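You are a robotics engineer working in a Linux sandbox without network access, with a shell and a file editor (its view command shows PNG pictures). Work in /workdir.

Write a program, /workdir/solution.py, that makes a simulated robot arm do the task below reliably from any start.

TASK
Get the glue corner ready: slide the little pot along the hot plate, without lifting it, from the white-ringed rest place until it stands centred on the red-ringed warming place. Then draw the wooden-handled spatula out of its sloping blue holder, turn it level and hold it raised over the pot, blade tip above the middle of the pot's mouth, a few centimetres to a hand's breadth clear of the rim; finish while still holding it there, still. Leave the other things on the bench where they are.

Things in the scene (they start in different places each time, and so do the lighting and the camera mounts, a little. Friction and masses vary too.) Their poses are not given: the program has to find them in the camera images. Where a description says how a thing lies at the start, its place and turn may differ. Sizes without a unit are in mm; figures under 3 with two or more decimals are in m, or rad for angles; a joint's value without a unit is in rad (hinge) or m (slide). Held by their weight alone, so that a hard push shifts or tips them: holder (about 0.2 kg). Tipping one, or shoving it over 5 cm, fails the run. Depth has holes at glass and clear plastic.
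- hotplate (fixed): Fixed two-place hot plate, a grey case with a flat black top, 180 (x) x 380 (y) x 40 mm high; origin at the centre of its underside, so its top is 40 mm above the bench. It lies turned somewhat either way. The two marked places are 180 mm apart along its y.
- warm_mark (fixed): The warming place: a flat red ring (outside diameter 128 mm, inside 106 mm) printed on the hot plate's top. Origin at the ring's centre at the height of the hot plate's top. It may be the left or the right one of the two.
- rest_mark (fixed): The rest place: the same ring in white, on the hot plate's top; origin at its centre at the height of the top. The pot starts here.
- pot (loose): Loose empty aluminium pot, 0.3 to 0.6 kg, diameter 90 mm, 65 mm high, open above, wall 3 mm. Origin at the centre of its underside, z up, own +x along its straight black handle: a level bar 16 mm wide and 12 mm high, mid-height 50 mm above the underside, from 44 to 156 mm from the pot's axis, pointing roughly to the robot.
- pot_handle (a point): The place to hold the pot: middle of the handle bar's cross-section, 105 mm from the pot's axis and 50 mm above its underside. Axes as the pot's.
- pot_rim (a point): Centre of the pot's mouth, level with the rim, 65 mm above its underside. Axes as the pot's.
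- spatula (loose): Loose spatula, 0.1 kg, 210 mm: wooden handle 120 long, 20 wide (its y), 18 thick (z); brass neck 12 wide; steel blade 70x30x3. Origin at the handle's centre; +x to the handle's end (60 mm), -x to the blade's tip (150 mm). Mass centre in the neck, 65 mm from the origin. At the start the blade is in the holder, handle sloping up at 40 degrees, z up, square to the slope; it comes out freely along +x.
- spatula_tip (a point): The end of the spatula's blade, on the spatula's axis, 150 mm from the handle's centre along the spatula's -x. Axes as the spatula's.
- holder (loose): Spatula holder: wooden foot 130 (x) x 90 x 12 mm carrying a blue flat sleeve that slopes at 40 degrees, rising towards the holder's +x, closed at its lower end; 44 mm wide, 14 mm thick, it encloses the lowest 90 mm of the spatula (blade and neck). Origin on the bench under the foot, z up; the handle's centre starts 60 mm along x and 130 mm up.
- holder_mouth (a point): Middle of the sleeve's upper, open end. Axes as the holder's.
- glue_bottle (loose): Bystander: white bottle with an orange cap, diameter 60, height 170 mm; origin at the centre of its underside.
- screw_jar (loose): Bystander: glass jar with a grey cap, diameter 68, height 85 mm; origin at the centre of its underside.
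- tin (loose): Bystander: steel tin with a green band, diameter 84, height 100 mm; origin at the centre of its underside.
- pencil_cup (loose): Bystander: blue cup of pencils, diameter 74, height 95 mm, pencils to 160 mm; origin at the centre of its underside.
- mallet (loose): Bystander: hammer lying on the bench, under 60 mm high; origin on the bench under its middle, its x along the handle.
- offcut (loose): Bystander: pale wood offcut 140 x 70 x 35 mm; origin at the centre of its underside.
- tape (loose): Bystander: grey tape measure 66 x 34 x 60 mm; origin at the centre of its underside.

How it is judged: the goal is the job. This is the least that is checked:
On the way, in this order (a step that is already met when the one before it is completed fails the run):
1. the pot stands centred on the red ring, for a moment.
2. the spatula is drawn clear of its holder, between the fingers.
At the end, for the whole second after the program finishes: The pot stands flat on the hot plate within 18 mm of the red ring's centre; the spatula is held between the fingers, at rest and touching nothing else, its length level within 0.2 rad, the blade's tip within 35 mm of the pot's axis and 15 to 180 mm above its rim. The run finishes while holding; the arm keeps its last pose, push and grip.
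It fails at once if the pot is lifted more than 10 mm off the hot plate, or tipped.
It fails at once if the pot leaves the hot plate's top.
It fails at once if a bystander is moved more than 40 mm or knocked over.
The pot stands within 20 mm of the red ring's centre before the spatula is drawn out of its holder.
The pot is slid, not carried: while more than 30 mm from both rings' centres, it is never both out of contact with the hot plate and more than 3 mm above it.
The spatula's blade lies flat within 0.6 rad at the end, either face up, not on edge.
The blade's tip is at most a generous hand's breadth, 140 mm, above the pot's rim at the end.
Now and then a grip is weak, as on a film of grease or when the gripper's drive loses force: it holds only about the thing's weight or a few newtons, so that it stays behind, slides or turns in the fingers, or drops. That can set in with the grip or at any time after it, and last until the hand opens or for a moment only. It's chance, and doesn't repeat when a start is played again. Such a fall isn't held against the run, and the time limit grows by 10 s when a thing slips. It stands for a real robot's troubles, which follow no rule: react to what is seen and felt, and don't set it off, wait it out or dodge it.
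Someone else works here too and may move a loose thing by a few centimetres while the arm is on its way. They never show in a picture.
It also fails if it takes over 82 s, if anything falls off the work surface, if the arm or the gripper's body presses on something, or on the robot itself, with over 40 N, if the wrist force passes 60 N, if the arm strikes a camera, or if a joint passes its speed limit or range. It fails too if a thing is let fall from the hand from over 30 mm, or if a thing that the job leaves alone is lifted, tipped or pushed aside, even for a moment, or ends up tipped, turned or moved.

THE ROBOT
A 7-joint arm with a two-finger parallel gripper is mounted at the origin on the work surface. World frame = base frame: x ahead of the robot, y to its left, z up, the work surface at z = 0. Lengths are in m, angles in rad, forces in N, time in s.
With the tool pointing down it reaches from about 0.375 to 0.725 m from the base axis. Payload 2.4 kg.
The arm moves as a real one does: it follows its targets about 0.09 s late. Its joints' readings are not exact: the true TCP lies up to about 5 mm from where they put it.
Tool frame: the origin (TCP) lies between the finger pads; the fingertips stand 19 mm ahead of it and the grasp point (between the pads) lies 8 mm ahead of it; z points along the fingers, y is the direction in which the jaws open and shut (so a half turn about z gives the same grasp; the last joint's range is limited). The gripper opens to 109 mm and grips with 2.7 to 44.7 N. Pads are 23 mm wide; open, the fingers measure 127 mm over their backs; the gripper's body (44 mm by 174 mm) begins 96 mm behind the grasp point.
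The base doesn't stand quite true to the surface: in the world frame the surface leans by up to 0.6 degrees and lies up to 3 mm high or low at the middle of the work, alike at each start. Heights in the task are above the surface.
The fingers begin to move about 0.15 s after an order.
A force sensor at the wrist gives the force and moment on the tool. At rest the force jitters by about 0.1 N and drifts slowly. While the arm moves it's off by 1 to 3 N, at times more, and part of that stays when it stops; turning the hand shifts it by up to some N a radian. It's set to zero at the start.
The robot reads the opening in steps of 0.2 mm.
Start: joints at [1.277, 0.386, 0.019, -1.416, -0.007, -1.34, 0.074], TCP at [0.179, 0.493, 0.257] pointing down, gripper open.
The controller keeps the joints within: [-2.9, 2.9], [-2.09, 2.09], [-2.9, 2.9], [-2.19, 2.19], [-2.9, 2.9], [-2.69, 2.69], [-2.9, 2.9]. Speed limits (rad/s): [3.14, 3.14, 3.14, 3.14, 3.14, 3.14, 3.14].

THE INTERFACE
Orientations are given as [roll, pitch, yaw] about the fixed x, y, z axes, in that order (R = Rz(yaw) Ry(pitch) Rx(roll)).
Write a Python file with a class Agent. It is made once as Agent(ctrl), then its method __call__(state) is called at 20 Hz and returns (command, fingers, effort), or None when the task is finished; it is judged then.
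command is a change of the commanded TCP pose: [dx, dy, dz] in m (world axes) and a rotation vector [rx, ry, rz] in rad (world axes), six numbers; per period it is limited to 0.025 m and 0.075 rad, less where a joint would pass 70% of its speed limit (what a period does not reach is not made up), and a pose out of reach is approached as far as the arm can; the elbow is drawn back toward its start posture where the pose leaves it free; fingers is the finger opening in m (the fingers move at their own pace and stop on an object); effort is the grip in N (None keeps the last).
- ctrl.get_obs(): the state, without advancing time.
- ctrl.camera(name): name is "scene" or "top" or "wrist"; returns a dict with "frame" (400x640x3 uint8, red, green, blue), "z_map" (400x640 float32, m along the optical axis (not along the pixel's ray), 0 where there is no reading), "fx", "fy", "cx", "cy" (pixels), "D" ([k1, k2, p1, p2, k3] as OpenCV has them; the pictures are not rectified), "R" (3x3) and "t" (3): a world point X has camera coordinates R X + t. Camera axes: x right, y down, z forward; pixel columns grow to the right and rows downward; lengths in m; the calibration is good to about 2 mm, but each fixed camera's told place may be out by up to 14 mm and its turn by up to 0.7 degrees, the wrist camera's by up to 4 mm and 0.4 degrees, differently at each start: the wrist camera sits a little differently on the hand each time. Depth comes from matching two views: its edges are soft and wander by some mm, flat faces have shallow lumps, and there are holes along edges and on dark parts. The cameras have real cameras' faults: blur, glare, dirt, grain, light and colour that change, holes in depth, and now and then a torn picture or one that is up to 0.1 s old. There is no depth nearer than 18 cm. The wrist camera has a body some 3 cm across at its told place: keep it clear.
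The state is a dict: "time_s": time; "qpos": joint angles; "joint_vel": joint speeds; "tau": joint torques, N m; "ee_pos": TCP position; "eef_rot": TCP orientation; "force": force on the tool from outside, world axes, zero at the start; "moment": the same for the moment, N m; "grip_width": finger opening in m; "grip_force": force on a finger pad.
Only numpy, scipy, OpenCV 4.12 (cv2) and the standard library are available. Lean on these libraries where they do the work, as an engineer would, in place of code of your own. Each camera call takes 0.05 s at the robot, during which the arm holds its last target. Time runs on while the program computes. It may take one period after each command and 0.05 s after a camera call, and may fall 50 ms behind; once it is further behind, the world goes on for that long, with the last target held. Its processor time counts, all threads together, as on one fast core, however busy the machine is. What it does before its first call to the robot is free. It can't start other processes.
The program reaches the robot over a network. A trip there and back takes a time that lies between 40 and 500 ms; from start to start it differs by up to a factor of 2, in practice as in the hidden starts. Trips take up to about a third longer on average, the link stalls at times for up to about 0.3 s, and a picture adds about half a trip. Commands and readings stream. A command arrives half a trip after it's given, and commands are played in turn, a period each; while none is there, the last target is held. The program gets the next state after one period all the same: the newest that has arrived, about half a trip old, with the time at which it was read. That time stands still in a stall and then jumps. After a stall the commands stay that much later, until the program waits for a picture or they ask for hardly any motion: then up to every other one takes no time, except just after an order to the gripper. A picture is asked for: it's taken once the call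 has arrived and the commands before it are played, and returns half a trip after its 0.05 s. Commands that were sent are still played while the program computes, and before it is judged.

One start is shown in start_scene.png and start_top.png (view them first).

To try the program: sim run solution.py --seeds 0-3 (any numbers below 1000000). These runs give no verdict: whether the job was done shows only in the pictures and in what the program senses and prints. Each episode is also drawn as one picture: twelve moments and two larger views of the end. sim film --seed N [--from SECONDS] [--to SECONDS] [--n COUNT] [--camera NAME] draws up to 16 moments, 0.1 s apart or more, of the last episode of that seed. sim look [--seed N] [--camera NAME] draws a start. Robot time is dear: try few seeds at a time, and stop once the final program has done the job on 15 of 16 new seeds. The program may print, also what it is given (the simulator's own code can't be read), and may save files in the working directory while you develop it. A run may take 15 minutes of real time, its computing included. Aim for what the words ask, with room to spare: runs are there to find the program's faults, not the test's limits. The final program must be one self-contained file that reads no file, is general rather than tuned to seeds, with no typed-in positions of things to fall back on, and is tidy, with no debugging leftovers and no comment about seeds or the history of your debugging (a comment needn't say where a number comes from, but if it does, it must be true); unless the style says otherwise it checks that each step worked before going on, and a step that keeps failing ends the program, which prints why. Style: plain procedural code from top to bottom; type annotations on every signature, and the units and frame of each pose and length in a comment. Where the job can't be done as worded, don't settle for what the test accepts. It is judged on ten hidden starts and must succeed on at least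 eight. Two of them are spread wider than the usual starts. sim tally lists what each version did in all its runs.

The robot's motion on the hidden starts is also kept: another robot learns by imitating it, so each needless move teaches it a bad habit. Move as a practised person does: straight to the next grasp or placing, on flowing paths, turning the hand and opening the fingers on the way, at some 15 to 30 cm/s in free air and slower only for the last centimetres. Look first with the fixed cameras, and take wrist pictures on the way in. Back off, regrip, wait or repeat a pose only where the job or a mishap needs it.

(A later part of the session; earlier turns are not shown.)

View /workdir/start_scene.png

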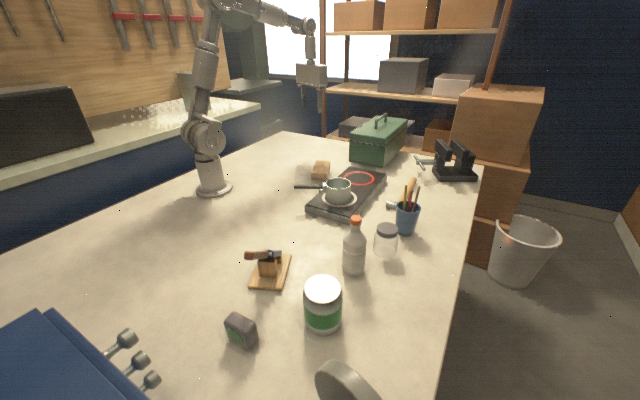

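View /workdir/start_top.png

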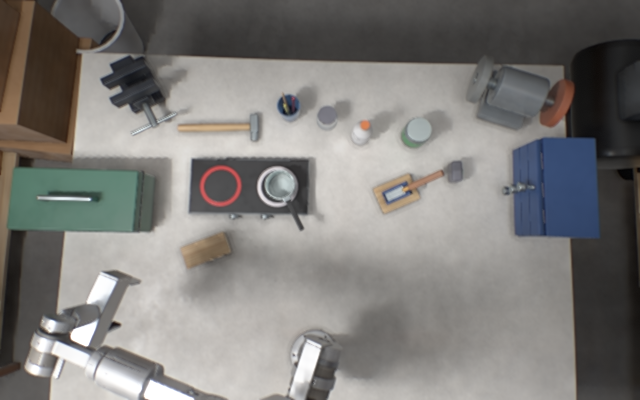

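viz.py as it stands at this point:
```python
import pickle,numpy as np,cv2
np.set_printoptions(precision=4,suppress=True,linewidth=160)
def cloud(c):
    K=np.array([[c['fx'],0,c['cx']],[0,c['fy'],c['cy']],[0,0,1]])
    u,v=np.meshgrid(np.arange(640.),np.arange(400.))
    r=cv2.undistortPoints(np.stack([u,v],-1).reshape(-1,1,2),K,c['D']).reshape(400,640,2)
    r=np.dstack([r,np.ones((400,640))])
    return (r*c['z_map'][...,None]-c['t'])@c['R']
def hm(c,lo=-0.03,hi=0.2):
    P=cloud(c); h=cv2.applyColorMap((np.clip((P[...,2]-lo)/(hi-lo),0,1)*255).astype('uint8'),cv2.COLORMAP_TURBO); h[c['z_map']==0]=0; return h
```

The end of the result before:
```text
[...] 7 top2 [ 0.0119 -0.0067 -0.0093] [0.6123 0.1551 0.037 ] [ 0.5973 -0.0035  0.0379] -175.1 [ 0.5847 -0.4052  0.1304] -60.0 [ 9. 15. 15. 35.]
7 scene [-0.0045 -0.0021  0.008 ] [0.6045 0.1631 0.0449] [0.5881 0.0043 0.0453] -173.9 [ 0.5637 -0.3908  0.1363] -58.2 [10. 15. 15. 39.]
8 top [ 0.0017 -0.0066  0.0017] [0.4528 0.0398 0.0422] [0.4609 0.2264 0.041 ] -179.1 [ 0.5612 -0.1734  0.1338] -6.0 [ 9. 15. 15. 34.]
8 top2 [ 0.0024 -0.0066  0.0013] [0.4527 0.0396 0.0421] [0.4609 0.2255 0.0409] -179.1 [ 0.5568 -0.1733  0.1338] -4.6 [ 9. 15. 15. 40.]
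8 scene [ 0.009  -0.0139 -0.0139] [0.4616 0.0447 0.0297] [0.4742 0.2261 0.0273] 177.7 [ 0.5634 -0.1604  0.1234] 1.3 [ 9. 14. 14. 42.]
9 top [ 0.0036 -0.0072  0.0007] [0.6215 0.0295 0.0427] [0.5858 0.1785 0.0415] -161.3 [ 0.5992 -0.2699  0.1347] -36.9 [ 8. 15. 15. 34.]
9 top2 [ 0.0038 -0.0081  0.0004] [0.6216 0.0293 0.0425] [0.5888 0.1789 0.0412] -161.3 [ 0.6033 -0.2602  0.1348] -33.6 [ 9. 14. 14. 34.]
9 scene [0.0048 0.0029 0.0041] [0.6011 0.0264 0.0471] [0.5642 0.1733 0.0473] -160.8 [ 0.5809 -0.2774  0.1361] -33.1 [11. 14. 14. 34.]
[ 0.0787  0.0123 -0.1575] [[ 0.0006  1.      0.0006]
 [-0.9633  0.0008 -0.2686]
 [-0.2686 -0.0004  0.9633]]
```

```bash
cd /workdir; cat > p2.py <<'E'


# ---------------------------------------------------------------- moving

PERIOD = 0.05  # s
FREE_SPEED = 0.28  # m/s
NEAR_SPEED = 0.07  # m/s, over the last centimetres before a grasp
ACCELERATION = 0.7  # m/s^2
TURN_LENGTH = 0.25  # m of path that one radian of turning counts for


def measured_pose(rig: Rig) -> Pose:
    """The TCP's pose (m, world) in the newest reading."""
    return np.array(rig["state"]["ee_pos"]), Rotation.from_euler("xyz", rig["state"]["eef_rot"])


def send(rig: Rig, pose: Pose) -> Steps:
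    """Make pose (m, world) the TCP's target for one period."""
    place, turn = rig["target"]
    rig["target"] = pose
    yield np.r_[pose[0] - place, (pose[1] * turn.inv()).as_rotvec()], rig["opening"], rig["grip"]


def round_corners(knots: Array, blend: float) -> Array:
    """Dense path through knots (m) whose corners are cut by up to blend (m)."""
    u = np.linspace(0.0, 1.0, 30)[:, None]
    pieces = [knots[:1]]
    for before, corner, after in zip(knots, knots[1:], knots[2:]):
        start, end = (corner + (other - corner) * min(0.5, blend / (np.linalg.norm(other - corner) + 1e-9))
                      for other in (before, after))
        pieces.append((1 - u) ** 2 * start + 2 * u * (1 - u) * corner + u ** 2 * end)
    path = np.vstack(pieces + [knots[-1:]])
    run = np.r_[0.0, np.cumsum(np.linalg.norm(np.diff(path, axis=0), axis=1))]
    even = np.linspace(0.0, run[-1], int(run[-1] / 0.002) + 5)
    return np.column_stack([np.interp(even, run, column) for column in path.T])


def plan_path(poses: list[Pose], speed: float, end_speed: float) -> list[Pose]:
    """One TCP pose (m, world) per period on a flowing path; speeds in m/s."""
    middle = Rotation.concatenate([poses[0][1], poses[-1][1]]).mean()
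    knots = np.array([np.r_[place, (turn * middle.inv()).as_rotvec() * TURN_LENGTH]
                      for place, turn in poses])
    path = round_corners(knots, 0.12)
    steps = np.diff(path, axis=0)
    lengths = np.maximum(np.linalg.norm(steps[:, :3], axis=1), np.linalg.norm(steps[:, 3:], axis=1))
    run = np.r_[0.0, np.cumsum(lengths + 1e-9)]
    left = run[-1] - run
    pace = np.minimum(speed, np.sqrt(2 * ACCELERATION * np.minimum(run, left)))
    pace = np.minimum(pace, np.sqrt(end_speed ** 2 + 2 * ACCELERATION * np.maximum(left - 0.025, 0)))
    times = np.r_[0.0, np.cumsum(2 * np.diff(run) / (pace[1:] + pace[:-1]))]
    ticks = np.arange(0.0, times[-1] + 2 * PERIOD, PERIOD)
    rows = np.column_stack([np.interp(ticks, times, column) for column in path.T])
    rows = ndimage.uniform_filter1d(rows, 3, axis=0, mode="nearest")
    return list(zip(rows[:, :3], Rotation.from_rotvec(rows[:, 3:] / TURN_LENGTH) * middle))


def move(rig: Rig, poses: list[Pose], speed: float = FREE_SPEED, end_speed: float = FREE_SPEED) -> Steps:
    for pose in plan_path([rig["target"]] + poses, speed, end_speed):
        yield from send(rig, pose)

def hold(rig, n):
    for _ in range(n): yield from send(rig, rig["target"])

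FLIP = Rotation.from_euler("x", np.pi)
def job(rig):
    cam = lambda n: make_view(rig["ctrl"].camera(n), np.zeros(2))
    v = cam("top"); ring = find_ring(v, None); pot = find_pot(v, ring, 0.28); sp = find_seated_spatula(v, None)
    G = (np.array([0.095, 0, 0.054]), aimed(np.pi, 0) * FLIP)
    g = compose(pot, G)
    look = (g[0] + pot[1].apply([0.02, 0, 0.10]), g[1])
    yield from move(rig, [(look[0] + [0, 0.04, 0.06], g[1]), look])
    yield from hold(rig, 2)
    v = cam("wrist"); ring = find_ring(v, ring); pot = find_pot(v, ring, 0.28); print(ring, pot[0], aim_of(pot[1]), v["bench"])
    g = compose(pot, G)
    rig["opening"] = 0.06
    yield from move(rig, [(g[0] + UP * 0.05, g[1]), g], end_speed=NEAR_SPEED)
    rig["opening"] = 0.0
    yield from hold(rig, 20)
    cam("wrist")
    e = (g[0] + ring - pot[0], g[1])
    yield from move(rig, [e], 0.15)
    yield from hold(rig, 3)
    cam("wrist"); cam("top"); cam("scene")
    rig["opening"] = 0.109
    yield from hold(rig, 8)
    yield from move(rig, [(e[0] + UP * 0.09, e[1])])
    yield from hold(rig, 2)
    v = cam("wrist"); ring = find_ring(v, ring); pot = find_pot(v, ring, 0.28); print(ring, pot[0], aim_of(pot[1]), v["bench"])
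    S = (np.array([-0.025, 0, 0.004]), FLIP)
    g = compose(sp, S)
    look = compose(sp, (np.array([-0.02, 0, 0.10]), FLIP))
    yield from move(rig, [(e[0] + UP * 0.15, e[1]), look])
    yield from hold(rig, 2)
    v = cam("wrist"); print(sp[0], aim_of(sp[1])); sp = find_seated_spatula(v, sp[0]); print(sp[0], aim_of(sp[1]), v["bench"])
    cam("top")
    g = compose(sp, S)
    rig["opening"] = 0.06
    yield from move(rig, [(g[0] + sp[1].apply(UP * 0.05), g[1]), g], end_speed=NEAR_SPEED)
    rig["opening"] = 0.0
    yield from hold(rig, 20)
    cam("wrist")
    fr = aimed(-1.3, 0)
    f = compose((pot[0] + UP * 0.145 + fr.apply([TIP, 0, 0]), fr), S)
    out = lambda d: (g[0] + sp[1].apply([d, 0, 0]), g[1])
    yield from move(rig, [out(0.08), out(0.125), ((out(0.125)[0] + f[0]) / 2 + UP * 0.07, Rotation.concatenate([g[1], f[1]]).mean([1, 3])), f], 0.2)
    yield from hold(rig, 4)
    cam("wrist"); cam("top"); cam("scene")


class Agent:
    def __init__(self, ctrl: Any) -> None:
        self.rig = {"ctrl": ctrl, "opening": 0.109, "grip": 40.0}
        self.steps = job(self.rig)

    def __call__(self, state):
        self.rig["state"] = state
        if "target" not in self.rig: self.rig["target"] = measured_pose(self.rig)
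        return next(self.steps, None)
E
cat > rec.py <<'E'

import pickle as _pk, traceback as _tb
np.set_printoptions(precision=4,suppress=True,linewidth=160)
_A=Agent
class _C:
    def __init__(s,c,L): s.c=c; s.L=L
    def get_obs(s): return s.c.get_obs()
    def camera(s,n):
        r=s.c.camera(n); s.L['pics'].append((n,len(s.L['log']),r)); return r
class Agent:
    def __init__(s,c):
        s.L={'pics':[],'log':[]}; s.a=_A(_C(c,s.L))
    def __call__(s,st):
        try: o=s.a(st)
        except Exception: print(_tb.format_exc()); o=None
        if o is not None and '_hook' in globals(): o=_hook(s,st,o)
        t=s.a.rig['target']
        s.L['log'].append((st,o,t[0],t[1].as_quat()))
        if o is None or len(s.L['log'])==1500:
            tag='%05d'%(abs(s.L['pics'][0][2]['t'][0])*1e5); print('tag',tag,st['time_s'])
            _pk.dump(s.L,open('/workdir/data/r%s.pkl'%tag,'wb'))
        return o
E
cat p1.py p2.py rec.py > dev.py; sim run dev.py --seeds 1-2
```

```text
seed 1: ran (19.14 s, 0.08 s of it while the program computed)
  peaks (forces smoothed over 0.04 s; joint_speed as a share of its limit): {'wrist_N': 5.74, 'joint_speed': 0.5}
  printed:
    [0.5056 0.2246 0.0359] [0.5285 0.0627 0.037 ] (2.8949776454597527, 0.0) [-0.0072 -0.008   0.0013]
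    [0.506  0.2244 0.0359] [0.5063 0.2257 0.0359] (2.884520833072065, 0.0) [-0.006  -0.0093  0.0011]
    [ 0.6023 -0.2924  0.1258] (-0.24493075351387297, 0.6981317007977318)
    [ 0.6048 -0.3093  0.126 ] (-0.3064360261812021, 0.6981317007977317) [-0.0088 -0.0017  0.0008]
    tag 03745 17.3417
seed 2: ran (18.94 s, 0.09 s of it while the program computed)
  peaks (forces smoothed over 0.04 s; joint_speed as a share of its limit): {'wrist_N': 4.55, 'joint_speed': 0.36}
  printed:
    [0.5371 0.2116 0.034 ] [0.5325 0.1453 0.0349] (-2.394960121952892, 0.0) [-0.005  -0.0132 -0.0005]
    [0.538  0.2112 0.0344] [0.5382 0.2113 0.0344] (-2.3884834086332156, 0.0) [-0.0043 -0.0138 -0.0003]
    [ 0.4577 -0.385   0.1405] (-0.9935490613870875, 0.6981317007977318)
    [ 0.437  -0.3874  0.1271] (-1.0255041523094406, 0.6981317007977317) [-0.0073 -0.0059 -0.002 ]
    tag 00272 17.1083
seed 1 drawn, picture: /workdir/pics/film_12_1.png
seed 2 drawn, picture: /workdir/pics/film_12_2.png
2 run
```

```bash
cd /workdir; cat > show.py <<'E'
import sys
from viz import *
L=pickle.load(open(f'data/r{sys.argv[1]}.pkl','rb'))
idx=[int(a) for a in sys.argv[2:]] or range(len(L['pics']))
ims=[]
for i in idx:
    n,k,c=L['pics'][i]
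    f=(255*(c['frame'][...,::-1]/255)**(0.6 if n=='wrist' else 1)).astype('uint8').copy()
    cv2.putText(f,f"{i} {n} t={L['log'][min(k,len(L['log'])-1)][0]['time_s']:.1f}",(5,20),0,0.6,(0,255,255),2)
    ims.append(np.vstack([f,hm(c,hi=0.25)]))
while len(ims)%3: ims.append(ims[0]*0)
cv2.imwrite('m.png',np.vstack([np.hstack(ims[i:i+3]) for i in range(0,len(ims),3)]))
E
cat > log.py <<'E'
import sys
from viz import *
from scipy.spatial.transform import Rotation as R
np.set_printoptions(formatter={'float':'{:7.2f}'.format})
L=pickle.load(open(f'data/r{sys.argv[1]}.pkl','rb'))
a,b,s=float(sys.argv[2]),float(sys.argv[3]),int(sys.argv[4])
for st,o,p,q in L['log'][::s]:
    if a<=st['time_s']<=b:
        T=R.from_euler('xyz',st['eef_rot'])
        print('%.2f'%st['time_s'],(st['ee_pos']*1000).round().astype(int),'err',((p-st['ee_pos'])*1000).round(1).tolist(),'%.3f'%(R.from_quat(q)*T.inv()).magnitude(),'F',T.inv().apply(st['force']).round(1).tolist(),'M',T.inv().apply(st['moment']).round(2).tolist(),'w %.1f g %.1f'%(st['grip_width']*1000,st['grip_force']))
E
python3 show.py 03745; python3 log.py 03745 2.5 18 3
```

View /workdir/m.png

View /workdir/pics/film_12_2.png

```text
2.77 [415 109 191] err [-0.2, -0.9, -1.2] 0.004 F [-1.0, -0.2, 0.1] M [0.01, -0.02, 0.0] w 108.8 g 0.0
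2.92 [415 109 191] err [4.4, -5.9, -11.3] 0.005 F [-1.2, -0.1, 0.0] M [0.0, -0.02, 0.0] w 108.8 g 0.0
3.07 [417 109 186] err [11.9, -15.5, -31.1] 0.006 F [-1.8, -0.4, -0.8] M [0.02, -0.05, -0.0] w 96.5 g 0.0
3.23 [427  98 165] err [8.6, -11.5, -36.8] 0.005 F [-0.2, -0.5, 0.7] M [0.01, -0.02, 0.0] w 72.5 g 0.0
3.38 [436  87 138] err [0.4, -1.5, -25.2] 0.007 F [-0.4, 0.8, 1.0] M [-0.03, 0.01, -0.01] w 60.7 g 0.0
3.52 [438  85 118] err [-1.8, 1.1, -16.1] 0.007 F [-1.2, -0.1, 0.5] M [-0.01, -0.0, -0.01] w 60.0 g 0.0
3.67 [437  85 107] err [-0.9, 0.5, -13.8] 0.004 F [-1.0, -0.1, 0.6] M [0.0, -0.02, 0.01] w 60.0 g 0.0
3.83 [437  86  97] err [-0.7, -0.0, -5.6] 0.004 F [-0.5, -0.2, 0.8] M [0.01, -0.02, -0.01] w 60.0 g 0.0
3.98 [437  86  92] err [-0.6, -0.5, -0.6] 0.003 F [-1.0, -0.1, 0.3] M [0.01, -0.01, -0.0] w 60.0 g 0.0
4.13 [437  86  91] err [-0.6, -0.3, 0.4] 0.004 F [-0.6, -0.2, 0.3] M [0.01, -0.01, 0.01] w 58.3 g 0.0
4.28 [437  86  90] err [-0.5, -0.2, 1.0] 0.005 F [-0.8, -0.2, 0.3] M [0.0, -0.03, 0.01] w 40.5 g 0.0
4.42 [437  86  90] err [-0.5, -0.1, 0.6] 0.004 F [-1.1, 1.2, -0.2] M [-0.09, -0.04, 0.01] w 18.7 g 0.1
4.58 [437  86  91] err [-0.5, -0.2, 0.4] 0.004 F [-0.1, 0.0, 2.2] M [-0.06, 0.01, 0.02] w 15.7 g 39.8
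4.73 [437  86  91] err [-0.6, -0.2, 0.2] 0.004 F [-0.3, 0.2, 2.7] M [-0.08, -0.02, 0.03] w 15.7 g 39.8
4.87 [437  86  91] err [-0.7, 0.2, 0.0] 0.004 F [-0.1, 0.2, 2.7] M [-0.09, -0.04, 0.04] w 15.7 g 39.8
5.18 [437  86  91] err [-1.8, 8.1, -0.2] 0.004 F [-0.5, 0.3, 2.5] M [-0.11, -0.08, 0.06] w 15.7 g 39.8
5.33 [437  90  91] err [-4.3, 24.9, -0.3] 0.005 F [-0.5, 1.5, 3.0] M [-0.24, -0.06, 0.1] w 15.7 g 39.8
5.47 [434 105  91] err [-4.4, 31.5, -0.1] 0.004 F [-0.3, 0.6, 2.9] M [-0.15, -0.03, 0.06] w 15.7 g 39.8
5.62 [430 128  91] err [-3.9, 31.1, -0.9] 0.002 F [-1.2, -0.1, 3.2] M [-0.09, -0.21, 0.05] w 15.7 g 39.8
5.78 [426 152  92] err [-3.5, 29.7, -1.2] 0.002 F [-0.4, 0.1, 4.3] M [-0.09, -0.24, 0.05] w 15.7 g 39.8
5.92 [423 173  91] err [-3.7, 31.0, -1.2] 0.002 F [-1.3, -0.3, 4.6] M [-0.09, -0.25, 0.04] w 15.7 g 39.8
6.08 [420 195  91] err [-3.7, 31.0, -1.3] 0.002 F [-0.1, 0.8, 2.8] M [-0.09, -0.24, 0.05] w 15.7 g 39.8
6.22 [417 217  91] err [-3.1, 26.2, -1.2] 0.002 F [-0.9, -0.7, 3.4] M [-0.08, -0.24, 0.03] w 15.7 g 39.8
6.38 [414 238  91] err [-0.8, 9.8, -1.1] 0.003 F [-1.4, -0.3, 3.8] M [-0.06, -0.23, 0.03] w 15.7 g 39.8
6.53 [413 249  91] err [0.7, -1.5, -0.7] 0.010 F [-0.4, -0.5, 3.0] M [0.04, -0.27, -0.01] w 15.7 g 39.8
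7.13 [414 248  90] err [-0.9, -0.4, -0.3] 0.004 F [-0.8, -0.6, 2.4] M [0.06, -0.21, -0.05] w 15.7 g 39.8
7.28 [414 248  90] err [-1.0, -0.3, -0.2] 0.004 F [-0.8, -0.3, 2.5] M [0.04, -0.22, -0.04] w 15.7 g 39.8
7.44 [415 247  90] err [-1.9, 0.4, -0.2] 0.006 F [-1.3, 0.0, 0.1] M [-0.01, -0.02, 0.0] w 30.4 g 0.0
7.58 [416 246  90] err [-2.8, 1.6, 4.1] 0.007 F [-0.6, 0.3, -0.1] M [-0.03, 0.01, -0.01] w 51.0 g 0.0
7.74 [415 247  91] err [-1.7, 0.7, 21.2] 0.005 F [-0.4, 0.2, -0.3] M [0.02, -0.0, 0.0] w 74.2 g 0.0
7.88 [414 247 103] err [-0.4, 1.1, 40.6] 0.006 F [-0.6, -0.2, 0.9] M [0.01, -0.0, 0.0] w 95.1 g 0.0
8.03 [414 247 131] err [-0.7, 0.7, 38.3] 0.005 F [-1.8, -0.8, 0.0] M [-0.0, -0.01, -0.0] w 108.1 g 0.0
8.18 [414 248 160] err [-0.9, -0.1, 19.5] 0.004 F [-0.7, -0.0, -0.8] M [0.0, -0.01, 0.01] w 108.8 g 0.0
8.33 [414 248 177] err [-0.8, -0.3, 3.2] 0.004 F [-0.6, -0.0, -0.5] M [0.0, -0.02, -0.0] w 108.8 g 0.0
8.64 [414 248 180] err [-0.6, -0.2, 1.8] 0.004 F [-1.0, -0.2, -0.0] M [-0.0, -0.02, 0.01] w 108.8 g 0.0
8.79 [414 248 181] err [-0.6, -0.2, 13.9] 0.004 F [-0.7, -0.5, 0.4] M [0.0, -0.01, -0.01] w 108.8 g 0.0
8.95 [414 248 190] err [1.0, -7.5, 29.6] 0.009 F [-1.1, -0.2, 1.2] M [0.01, -0.02, -0.01] w 108.8 g 0.0
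9.09 [416 247 212] err [7.3, -42.6, 19.5] 0.049 F [-1.1, -0.4, 0.3] M [0.03, -0.03, -0.0] w 108.8 g 0.0
9.24 [422 221 231] err [9.5, -58.0, 0.5] 0.065 F [0.0, -0.9, -1.3] M [0.03, -0.04, -0.0] w 108.8 g 0.0
9.39 [430 179 234] err [10.2, -57.0, -5.9] 0.068 F [-1.4, 0.1, 0.6] M [0.0, -0.07, 0.01] w 108.8 g 0.0
9.54 [439 137 231] err [9.8, -56.2, -7.4] 0.068 F [-0.8, -0.7, -0.4] M [0.01, -0.1, -0.0] w 108.8 g 0.0
9.70 [449  93 227] err [9.2, -53.0, -7.3] 0.066 F [-0.4, 0.2, -0.7] M [-0.02, -0.18, -0.01] w 108.8 g 0.0
9.84 [457  57 224] err [10.0, -57.7, -7.7] 0.071 F [-0.2, 0.1, -0.9] M [0.0, -0.19, 0.0] w 108.8 g 0.0
10.00 [466  16 219] err [9.5, -56.9, -7.4] 0.069 F [-0.1, -1.2, 0.2] M [0.02, -0.22, -0.0] w 108.8 g 0.0
10.15 [475 -26 216] err [9.3, -56.4, -7.6] 0.068 F [-0.1, -0.0, -1.1] M [0.0, -0.25, -0.0] w 108.8 g 0.0
10.29 [483 -64 213] err [9.6, -58.8, -9.1] 0.069 F [1.1, 0.4, 0.2] M [-0.0, -0.29, 0.01] w 108.8 g 0.0
10.44 [ 492 -106  209] err [9.7, -58.2, -9.4] 0.069 F [-0.2, 0.3, -1.4] M [0.0, -0.31, 0.01] w 108.8 g 0.0
10.59 [ 501 -147  206] err [9.7, -58.3, -9.5] 0.069 F [-0.0, -0.1, 0.5] M [-0.01, -0.34, 0.01] w 108.8 g 0.0
10.74 [ 510 -187  201] err [8.9, -54.7, -8.8] 0.064 F [-1.0, -0.4, -0.1] M [0.01, -0.37, 0.01] w 108.8 g 0.0
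10.89 [ 516 -227  196] err [7.2, -38.1, -5.8] 0.046 F [-1.3, -0.5, -0.2] M [-0.0, -0.39, 0.01] w 108.8 g 0.0
11.04 [ 519 -261  194] err [5.7, -12.0, -3.9] 0.021 F [-1.0, 1.4, -1.1] M [-0.06, -0.43, 0.0] w 108.8 g 0.0
11.20 [ 522 -274  192] err [2.8, 1.3, -2.6] 0.009 F [-0.9, 0.4, -0.7] M [-0.03, -0.43, 0.01] w 108.8 g 0.0
11.65 [ 528 -269  190] err [-1.8, -4.3, -1.7] 0.010 F [-1.0, 0.2, -0.2] M [0.0, -0.46, 0.01] w 108.8 g 0.0
11.79 [ 527 -271  189] err [5.8, -7.5, -10.7] 0.020 F [-0.9, -0.2, -0.5] M [0.01, -0.43, 0.01] w 108.8 g 0.0
11.94 [ 531 -277  184] err [17.9, -12.3, -25.8] 0.034 F [-0.2, 0.2, -0.9] M [0.02, -0.43, 0.0] w 96.5 g 0.0
12.10 [ 543 -288  166] err [21.1, -8.3, -27.3] 0.017 F [-1.1, -1.0, 1.1] M [-0.02, -0.43, 0.01] w 73.7 g 0.0
12.25 [ 560 -295  144] err [12.4, -4.0, -15.4] 0.002 F [-0.9, -0.4, -0.1] M [0.01, -0.43, 0.0] w 60.7 g 0.0
12.39 [ 570 -297  131] err [8.5, -3.4, -11.0] 0.003 F [-0.4, 0.2, 0.2] M [0.0, -0.42, 0.0] w 60.0 g 0.0
12.54 [ 577 -300  123] err [6.4, -3.0, -9.5] 0.003 F [-0.9, -0.0, -0.8] M [0.0, -0.43, -0.0] w 60.0 g 0.0
12.69 [ 583 -302  116] err [1.5, -0.9, -3.0] 0.004 F [-0.9, -0.2, -0.7] M [0.01, -0.44, 0.0] w 60.0 g 0.0
12.84 [ 584 -303  113] err [-0.4, 0.2, -0.3] 0.004 F [-0.8, -0.3, -0.1] M [0.01, -0.44, 0.0] w 60.0 g 0.0
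12.99 [ 585 -303  114] err [-1.2, 0.3, -0.7] 0.005 F [-0.4, 0.1, -0.1] M [-0.01, -0.43, 0.01] w 54.0 g 0.0
13.14 [ 586 -303  114] err [-1.9, 0.4, -1.1] 0.006 F [-0.6, -0.2, -0.6] M [-0.01, -0.43, 0.01] w 33.2 g 0.0
13.29 [ 586 -303  114] err [-1.7, 0.4, -0.8] 0.006 F [0.1, -0.3, -1.1] M [-0.03, -0.29, 0.01] w 19.7 g 39.8
13.45 [ 586 -303  114] err [-1.7, 0.4, -0.8] 0.006 F [1.6, -0.1, -2.5] M [-0.01, -0.07, 0.03] w 19.7 g 39.8
13.59 [ 586 -303  114] err [-1.7, 0.4, -0.7] 0.006 F [2.8, -0.2, -3.5] M [-0.01, 0.13, 0.04] w 19.7 g 39.8
13.89 [ 586 -303  114] err [-0.6, -0.0, 0.4] 0.006 F [3.3, -0.4, -4.0] M [-0.02, 0.25, 0.05] w 19.7 g 39.8
14.04 [ 586 -303  114] err [8.9, -3.0, 8.8] 0.005 F [3.7, -0.5, -3.8] M [0.02, 0.33, 0.03] w 19.7 g 39.8
14.19 [ 588 -304  116] err [26.3, -8.5, 23.3] 0.005 F [-0.9, -0.1, 0.1] M [0.0, -0.62, 0.0] w 19.7 g 39.8
14.34 [ 605 -309  131] err [31.3, -10.1, 27.6] 0.003 F [-1.7, 0.1, -0.4] M [0.02, -0.52, 0.02] w 19.7 g 39.8
14.50 [ 628 -316  151] err [29.4, -9.4, 27.0] 0.007 F [-3.0, -1.0, 0.8] M [-0.01, -0.52, -0.0] w 19.7 g 39.8
14.64 [ 649 -322  170] err [16.0, 13.7, 26.8] 0.091 F [-0.9, -0.3, -0.0] M [0.0, -0.51, 0.0] w 19.7 g 39.8
14.79 [ 661 -318  188] err [-2.1, 37.0, 19.3] 0.156 F [0.2, 1.2, 1.3] M [-0.12, -0.42, 0.01] w 19.7 g 39.8
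14.94 [ 661 -290  202] err [-9.5, 36.6, 14.8] 0.164 F [-1.7, 1.1, 0.8] M [-0.03, -0.44, 0.01] w 19.7 g 39.8
15.09 [ 655 -259  212] err [-12.5, 33.0, 13.4] 0.164 F [-0.6, 0.4, -0.2] M [-0.03, -0.39, 0.0] w 19.7 g 39.8
15.24 [ 646 -232  220] err [-12.3, 33.6, 13.0] 0.166 F [-1.3, 0.1, 1.0] M [-0.07, -0.35, 0.01] w 19.7 g 39.8
15.39 [ 638 -205  229] err [-12.2, 34.1, 11.7] 0.162 F [-0.6, 0.0, 0.2] M [-0.06, -0.3, 0.01] w 19.7 g 39.8
15.53 [ 630 -179  236] err [-12.9, 36.6, 7.8] 0.151 F [-1.8, 0.1, 0.3] M [-0.07, -0.24, 0.01] w 19.7 g 39.8
15.70 [ 620 -151  242] err [-12.7, 37.1, 2.3] 0.123 F [-0.8, 1.0, 1.4] M [-0.02, -0.17, 0.04] w 19.7 g 39.8
15.85 [ 611 -130  244] err [-11.9, 44.4, -1.7] 0.107 F [-1.1, 1.0, -0.2] M [-0.1, -0.15, 0.01] w 19.7 g 39.8
15.99 [ 603 -102  241] err [-12.8, 44.7, -4.0] 0.091 F [-0.7, 0.8, 0.7] M [-0.05, -0.13, 0.01] w 19.7 g 39.8
16.14 [596 -73 238] err [-14.4, 44.2, -8.2] 0.077 F [-1.2, 1.3, 0.8] M [-0.05, -0.09, 0.01] w 19.7 g 39.8
16.30 [587 -44 232] err [-13.8, 42.3, -10.7] 0.060 F [-1.9, -0.0, 0.5] M [-0.05, -0.07, 0.02] w 19.7 g 39.8
16.44 [579 -18 225] err [-14.1, 43.5, -12.5] 0.053 F [-1.6, 0.4, 0.5] M [-0.03, -0.04, 0.01] w 19.7 g 39.8
16.59 [570   9 216] err [-13.9, 43.4, -12.8] 0.052 F [-1.7, 0.7, 0.9] M [-0.03, -0.03, 0.01] w 19.7 g 39.8
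16.74 [562  36 206] err [-13.9, 43.1, -12.7] 0.051 F [-1.9, 0.0, 0.5] M [-0.03, -0.02, 0.01] w 19.7 g 39.8
16.89 [553  64 197] err [-11.5, 35.4, -10.1] 0.042 F [-0.6, -0.1, 0.8] M [-0.02, 0.01, 0.02] w 19.7 g 39.8
17.04 [545  90 189] err [-5.5, 15.4, -4.2] 0.022 F [-1.2, 0.7, 1.1] M [-0.02, 0.0, 0.03] w 19.7 g 39.8
17.19 [541 105 185] err [-1.1, 0.5, 0.4] 0.009 F [-2.1, 0.2, 2.0] M [-0.02, -0.02, 0.01] w 19.7 g 39.8
17.34 [540 107 184] err [-0.5, -1.7, 0.6] 0.006 F [-0.7, 0.5, 1.6] M [-0.02, 0.01, 0.02] w 19.7 g 39.8
```

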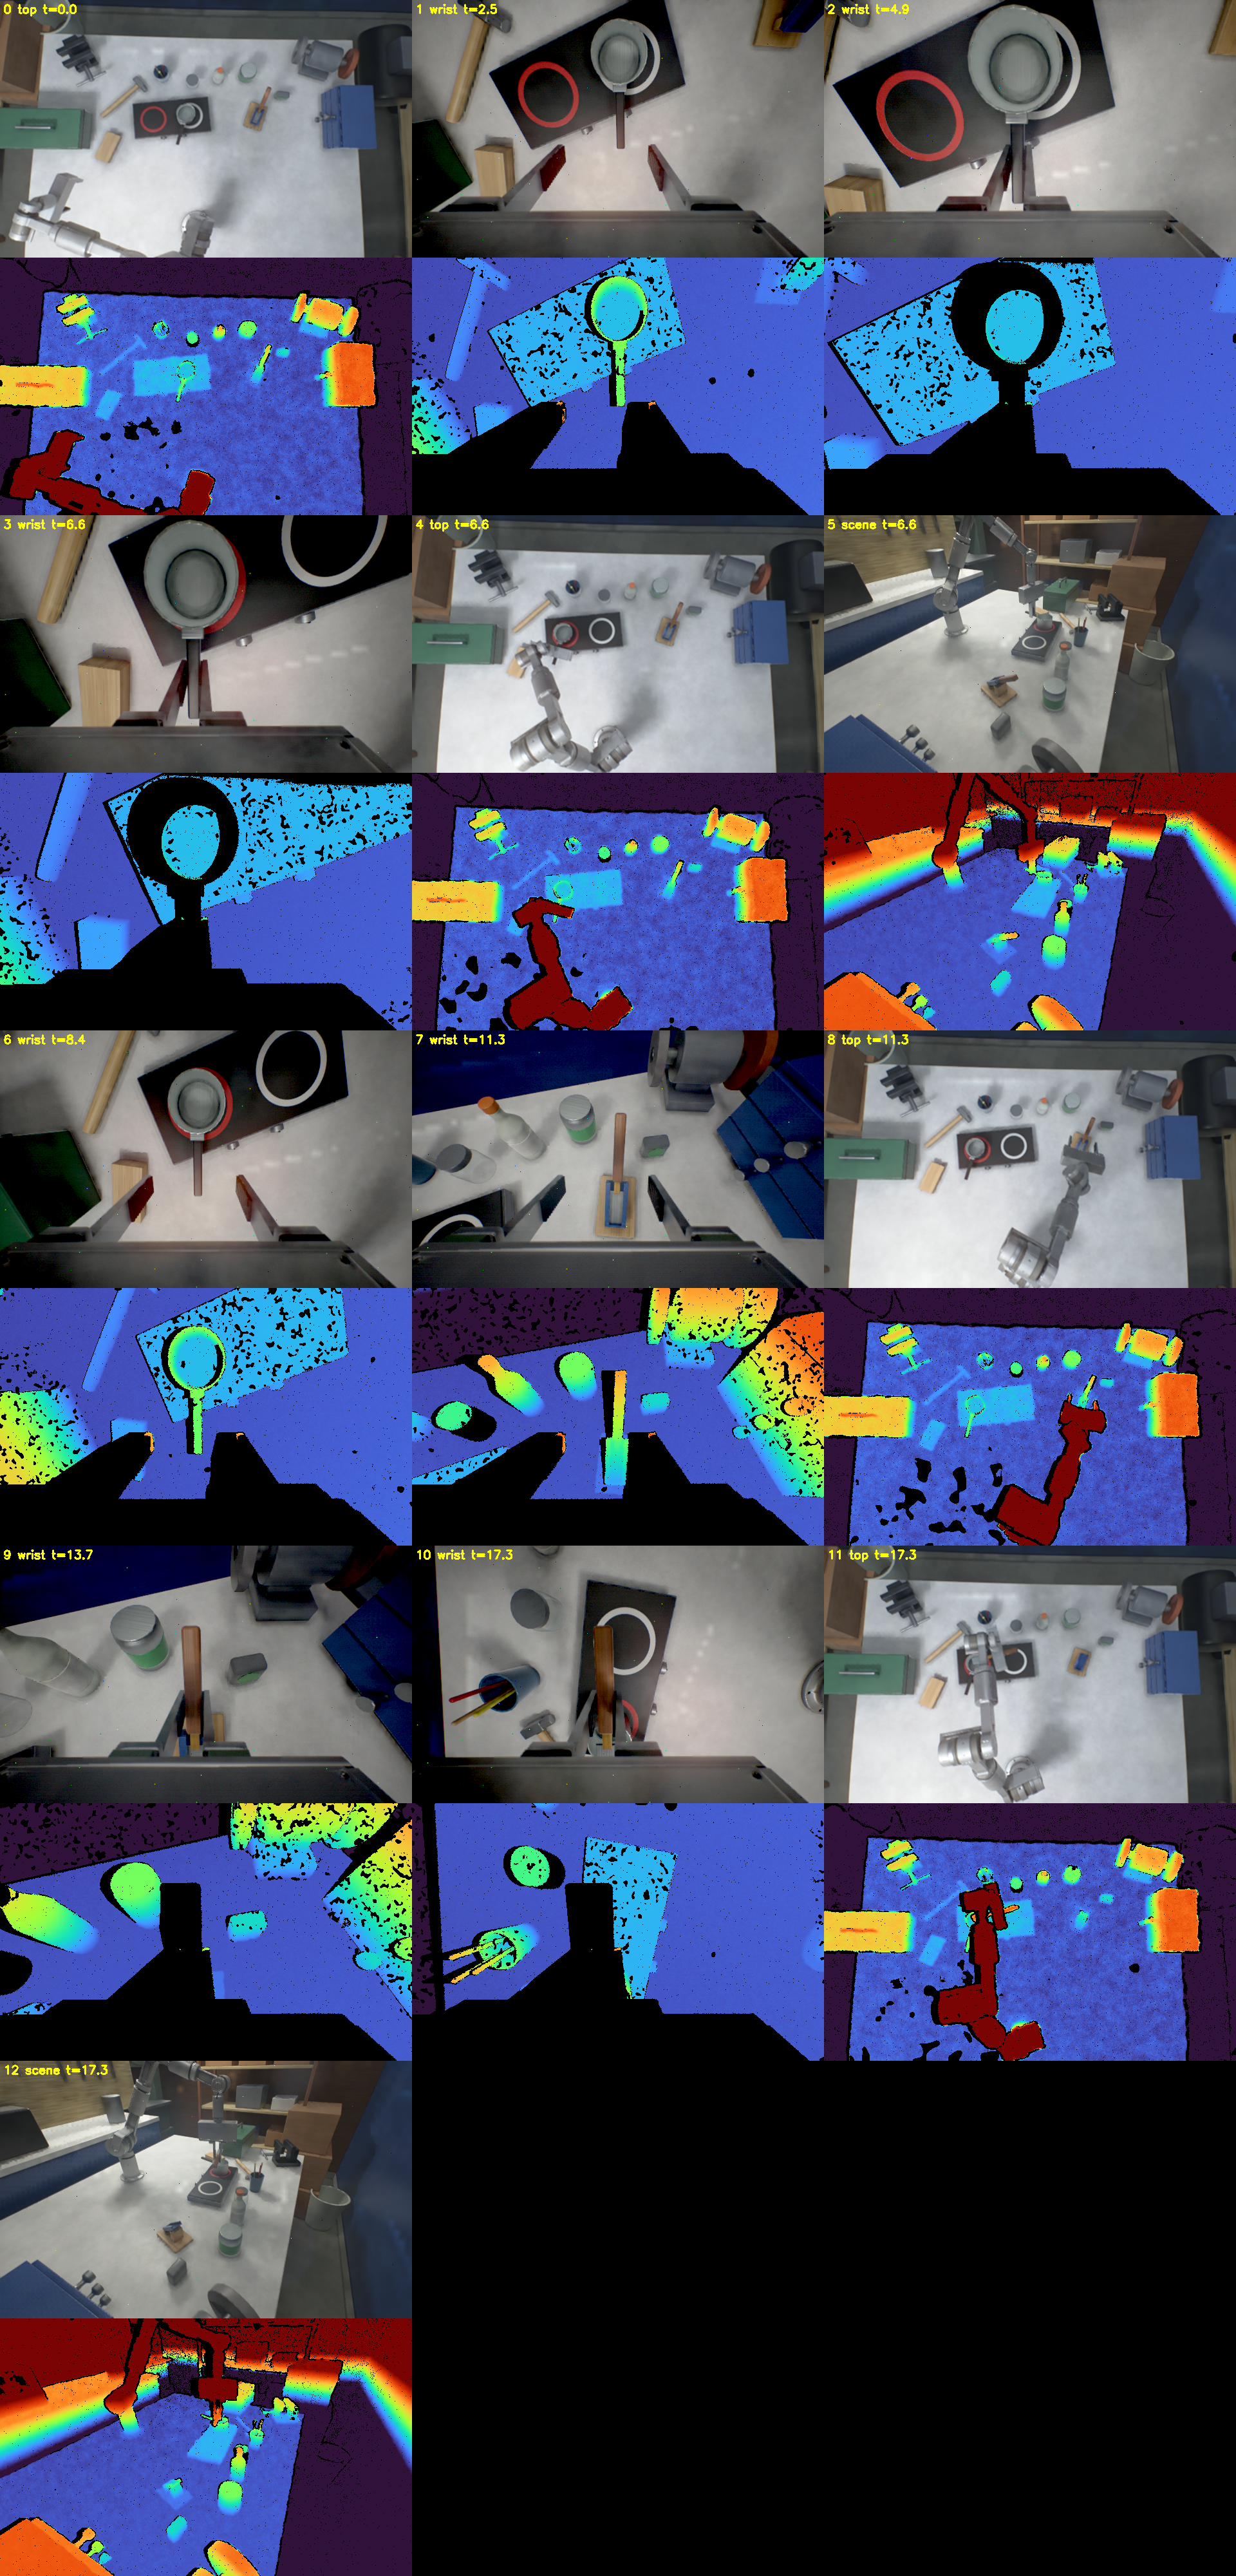

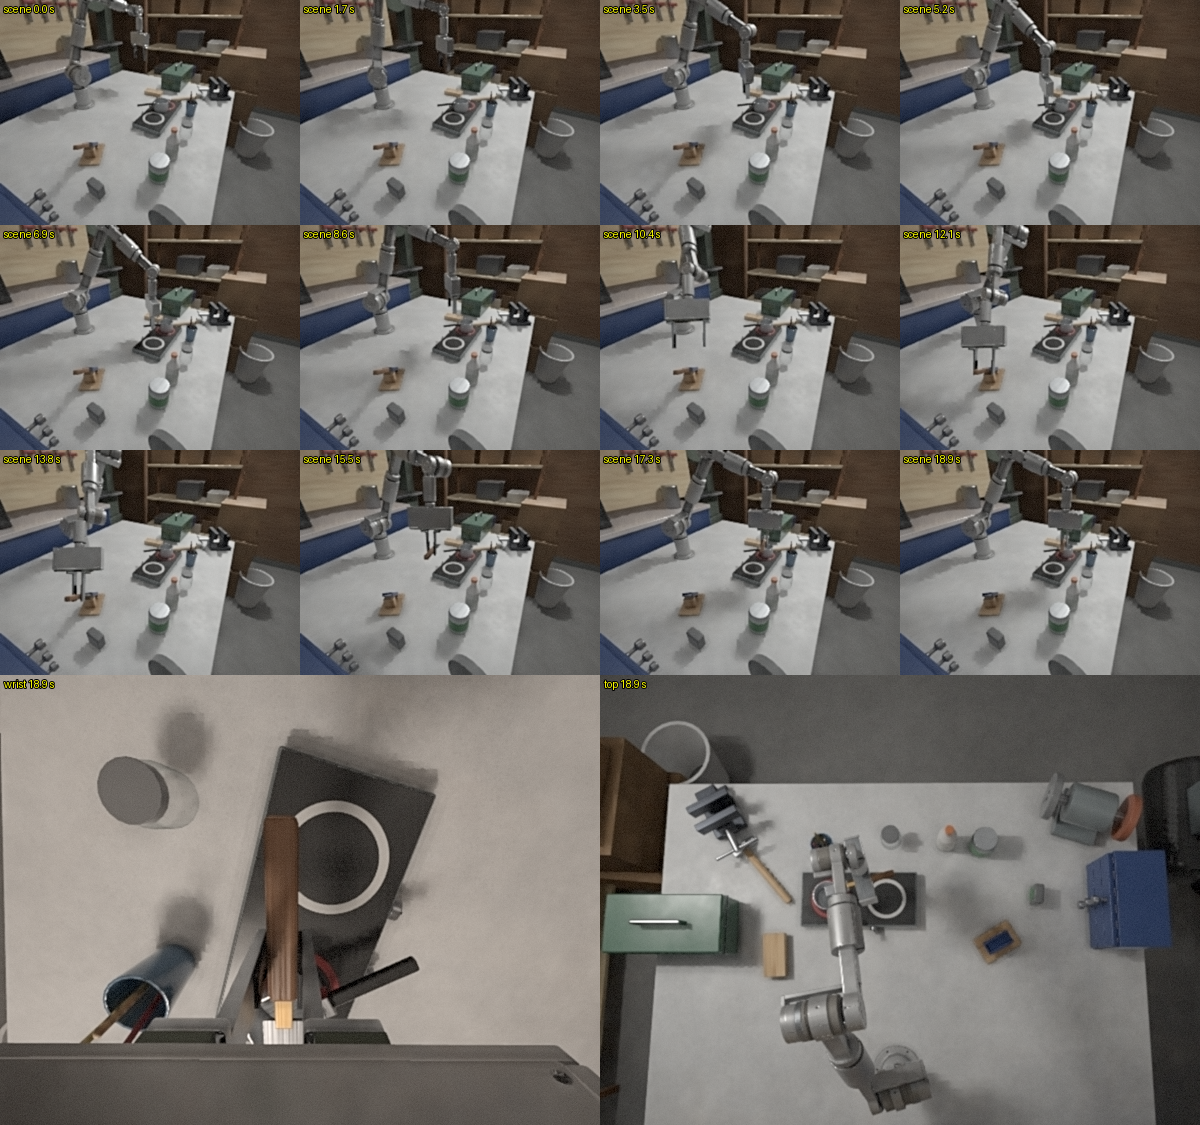

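```bash
cd /workdir; cat > kin.py <<'E'
from viz import *
from scipy.spatial.transform import Rotation as R
from scipy.optimize import least_squares
import glob
S=[l[0] for f in ['data/r03745.pkl','data/r00272.pkl'] for l in pickle.load(open(f,'rb'))['log']][::4]
Q=np.array([s['qpos'] for s in S]);P=np.array([s['ee_pos'] for s in S]);T=R.from_euler('xyz',[s['eef_rot'] for s in S])
print(Q[::8].round(2))
import itertools
for sg in itertools.product([1,-1],repeat=3):
  s=[1,1,sg[0],-1,sg[1],-1,sg[2]]
  r=R.identity(len(Q));Rs=[r]
  for i,a in enumerate('zyzyzyz'): r=r*R.from_euler(a,s[i]*Q[:,i:i+1]);Rs.append(r)
  e=r.inv()*T; d=(e*e.mean().inv()).magnitude().max()
  if d<0.02:
    print(s,d,e.mean().as_rotvec())
    M=[x.as_matrix() for x in Rs]
    A=np.concatenate([M[1],M[3],M[5],M[7],M[2][:,:,:1],M[4][:,:,:1],M[6][:,:,:1]],2).reshape(-1,15)
    x=np.linalg.lstsq(A,P.ravel(),rcond=None)[0];print(x.reshape(-1,3),np.abs(A@x-P.ravel()).max())
E
python3 kin.py; python3 log.py 00272 3.8 7.5 3; python3 -c "
from viz import *
L=pickle.load(open('data/r00272.pkl','rb'));M=pickle.load(open('data/r03745.pkl','rb'))
cv2.imwrite('m.png',cv2.resize(np.vstack([np.hstack([X['pics'][i][2]['frame'][100:340,220:400,::-1] for i in (7,9,10)]) for X in (L,M)]),None,fx=3,fy=3))"
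```

View /workdir/m.png

```text
[[ 1.27  0.39  0.02 -1.42 -0.01 -1.34  0.08]
 [ 0.9   0.25 -0.33 -1.66  0.08 -1.25  0.5 ]
 [ 0.47  0.43 -0.26 -1.84  0.13 -0.88  0.39]
 [ 0.41  0.44 -0.17 -1.89  0.1  -0.82  0.44]
 [ 0.68  0.49 -0.1  -1.79  0.05 -0.86  0.81]
 [ 0.66  0.33 -0.07 -1.62  0.01 -1.18  0.83]
 [-0.17  0.21 -0.16 -2.01  0.23 -0.34 -0.27]
 [-0.61  0.47  0.17 -1.92  0.54 -0.07 -0.71]
 [-0.53  0.5   0.08 -1.8   0.41 -0.16 -0.55]
 [ 0.18  0.57 -0.4  -1.27  0.12 -1.18  0.87]
 [ 1.27  0.38  0.02 -1.42 -0.01 -1.34  0.07]
 [ 0.66  0.27 -0.24 -1.58  0.07 -1.29 -0.41]
 [ 0.38  0.45 -0.18 -1.79  0.09 -0.9  -0.59]
 [ 0.34  0.47 -0.12 -1.83  0.07 -0.84 -0.55]
 [ 0.43  0.44 -0.08 -1.72  0.04 -0.98 -0.4 ]
 [ 0.4   0.14 -0.32 -1.93 -0.16 -0.82  0.11]
 [ 0.32  0.43 -0.86 -2.11 -0.39 -0.15  0.98]
 [ 0.06  0.63 -0.7  -2.11 -0.08  0.07  0.69]
 [-0.02  0.48 -0.54 -1.65 -0.06 -0.66  0.69]
 [ 0.19  0.49 -0.24 -1.41  0.04 -1.22  1.24]]
[1, 1, 1, -1, 1, -1, 1] 8.588797208368162e-16 [0.     0.     3.1416]
[[ 0.      0.0637  0.2257]
 [ 0.     -0.0632  0.4676]
 [-0.     -0.0361  0.356 ]
 [ 0.      0.      0.3195]
 [-0.      0.     -0.    ]] 7.771561172376096e-16
3.90 [464  81 109] err [-0.8, -0.1, -13.5] 0.004 F [-0.2, -0.1, -0.4] M [0.01, -0.01, 0.01] w 60.0 g 0.0
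4.05 [464  81  98] err [-0.9, -0.2, -8.9] 0.004 F [0.2, 1.3, 0.4] M [0.01, -0.0, 0.01] w 60.0 g 0.0
4.20 [463  81  90] err [-0.7, -0.4, -1.5] 0.003 F [-0.4, -0.4, -0.1] M [0.0, 0.0, 0.01] w 60.0 g 0.0
4.35 [464  81  89] err [-0.8, -0.4, -0.1] 0.003 F [0.2, 0.4, -0.0] M [0.01, -0.0, -0.0] w 60.0 g 0.0
4.50 [463  81  88] err [-0.7, -0.3, 0.4] 0.003 F [0.5, -0.1, -0.4] M [0.01, -0.01, -0.01] w 45.3 g 0.0
4.65 [463  81  88] err [-0.5, -0.2, 0.9] 0.002 F [0.2, 0.5, -0.4] M [-0.0, -0.0, 0.0] w 23.5 g 0.0
4.80 [463  81  88] err [-0.1, -0.7, 1.0] 0.004 F [0.1, 0.2, 1.8] M [0.06, -0.05, -0.01] w 15.7 g 39.9
4.95 [463  82  88] err [-0.3, -0.8, 0.6] 0.004 F [0.2, -0.1, 2.5] M [0.08, -0.06, -0.05] w 15.7 g 39.9
5.10 [463  82  89] err [-0.3, -0.9, 0.3] 0.004 F [0.2, 0.2, 3.1] M [0.11, -0.14, -0.04] w 15.7 g 39.9
5.38 [463  82  89] err [-0.1, 3.3, -0.1] 0.004 F [-0.2, -0.4, 3.1] M [0.13, -0.24, -0.06] w 15.7 g 39.9
5.53 [463  82  89] err [1.0, 20.0, -0.2] 0.003 F [-1.2, -0.8, 2.9] M [0.14, -0.29, -0.07] w 15.7 g 39.9
5.67 [465  92  90] err [1.0, 32.3, -1.6] 0.012 F [-1.3, 2.4, 4.2] M [-0.24, -0.5, 0.1] w 15.7 g 39.9
5.83 [466 119  89] err [1.4, 23.5, -1.2] 0.005 F [-0.4, 0.2, 4.1] M [-0.0, -0.39, 0.02] w 15.7 g 39.9
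5.97 [467 141  89] err [0.7, 6.4, -0.9] 0.005 F [0.0, -0.9, 4.2] M [0.02, -0.31, 0.04] w 15.7 g 39.9
6.12 [467 148  89] err [-0.2, -0.8, -0.5] 0.006 F [-0.4, 0.1, 3.3] M [0.02, -0.33, 0.0] w 15.7 g 39.9
6.66 [468 148  88] err [-0.6, -0.8, -0.2] 0.004 F [-0.8, -0.1, 3.0] M [0.14, -0.26, -0.06] w 15.7 g 39.9
6.81 [468 148  88] err [-0.7, -0.8, -0.2] 0.004 F [-0.4, 0.2, 2.9] M [0.16, -0.22, -0.08] w 15.7 g 39.9
6.96 [470 147  88] err [-2.7, -0.2, -0.4] 0.007 F [0.1, -0.1, -0.1] M [0.0, 0.0, 0.01] w 30.4 g 0.0
7.11 [470 145  88] err [-2.7, 1.7, 3.9] 0.007 F [-0.5, 0.7, -0.3] M [-0.03, -0.01, 0.01] w 52.2 g 0.0
7.26 [468 146  90] err [-0.9, 1.1, 20.9] 0.003 F [-0.4, 0.1, 0.5] M [0.01, 0.01, 0.0] w 74.2 g 0.0
7.41 [468 146 104] err [-0.4, 1.0, 38.3] 0.002 F [-0.8, 0.7, 0.6] M [0.0, 0.0, -0.0] w 96.2 g 0.0
```

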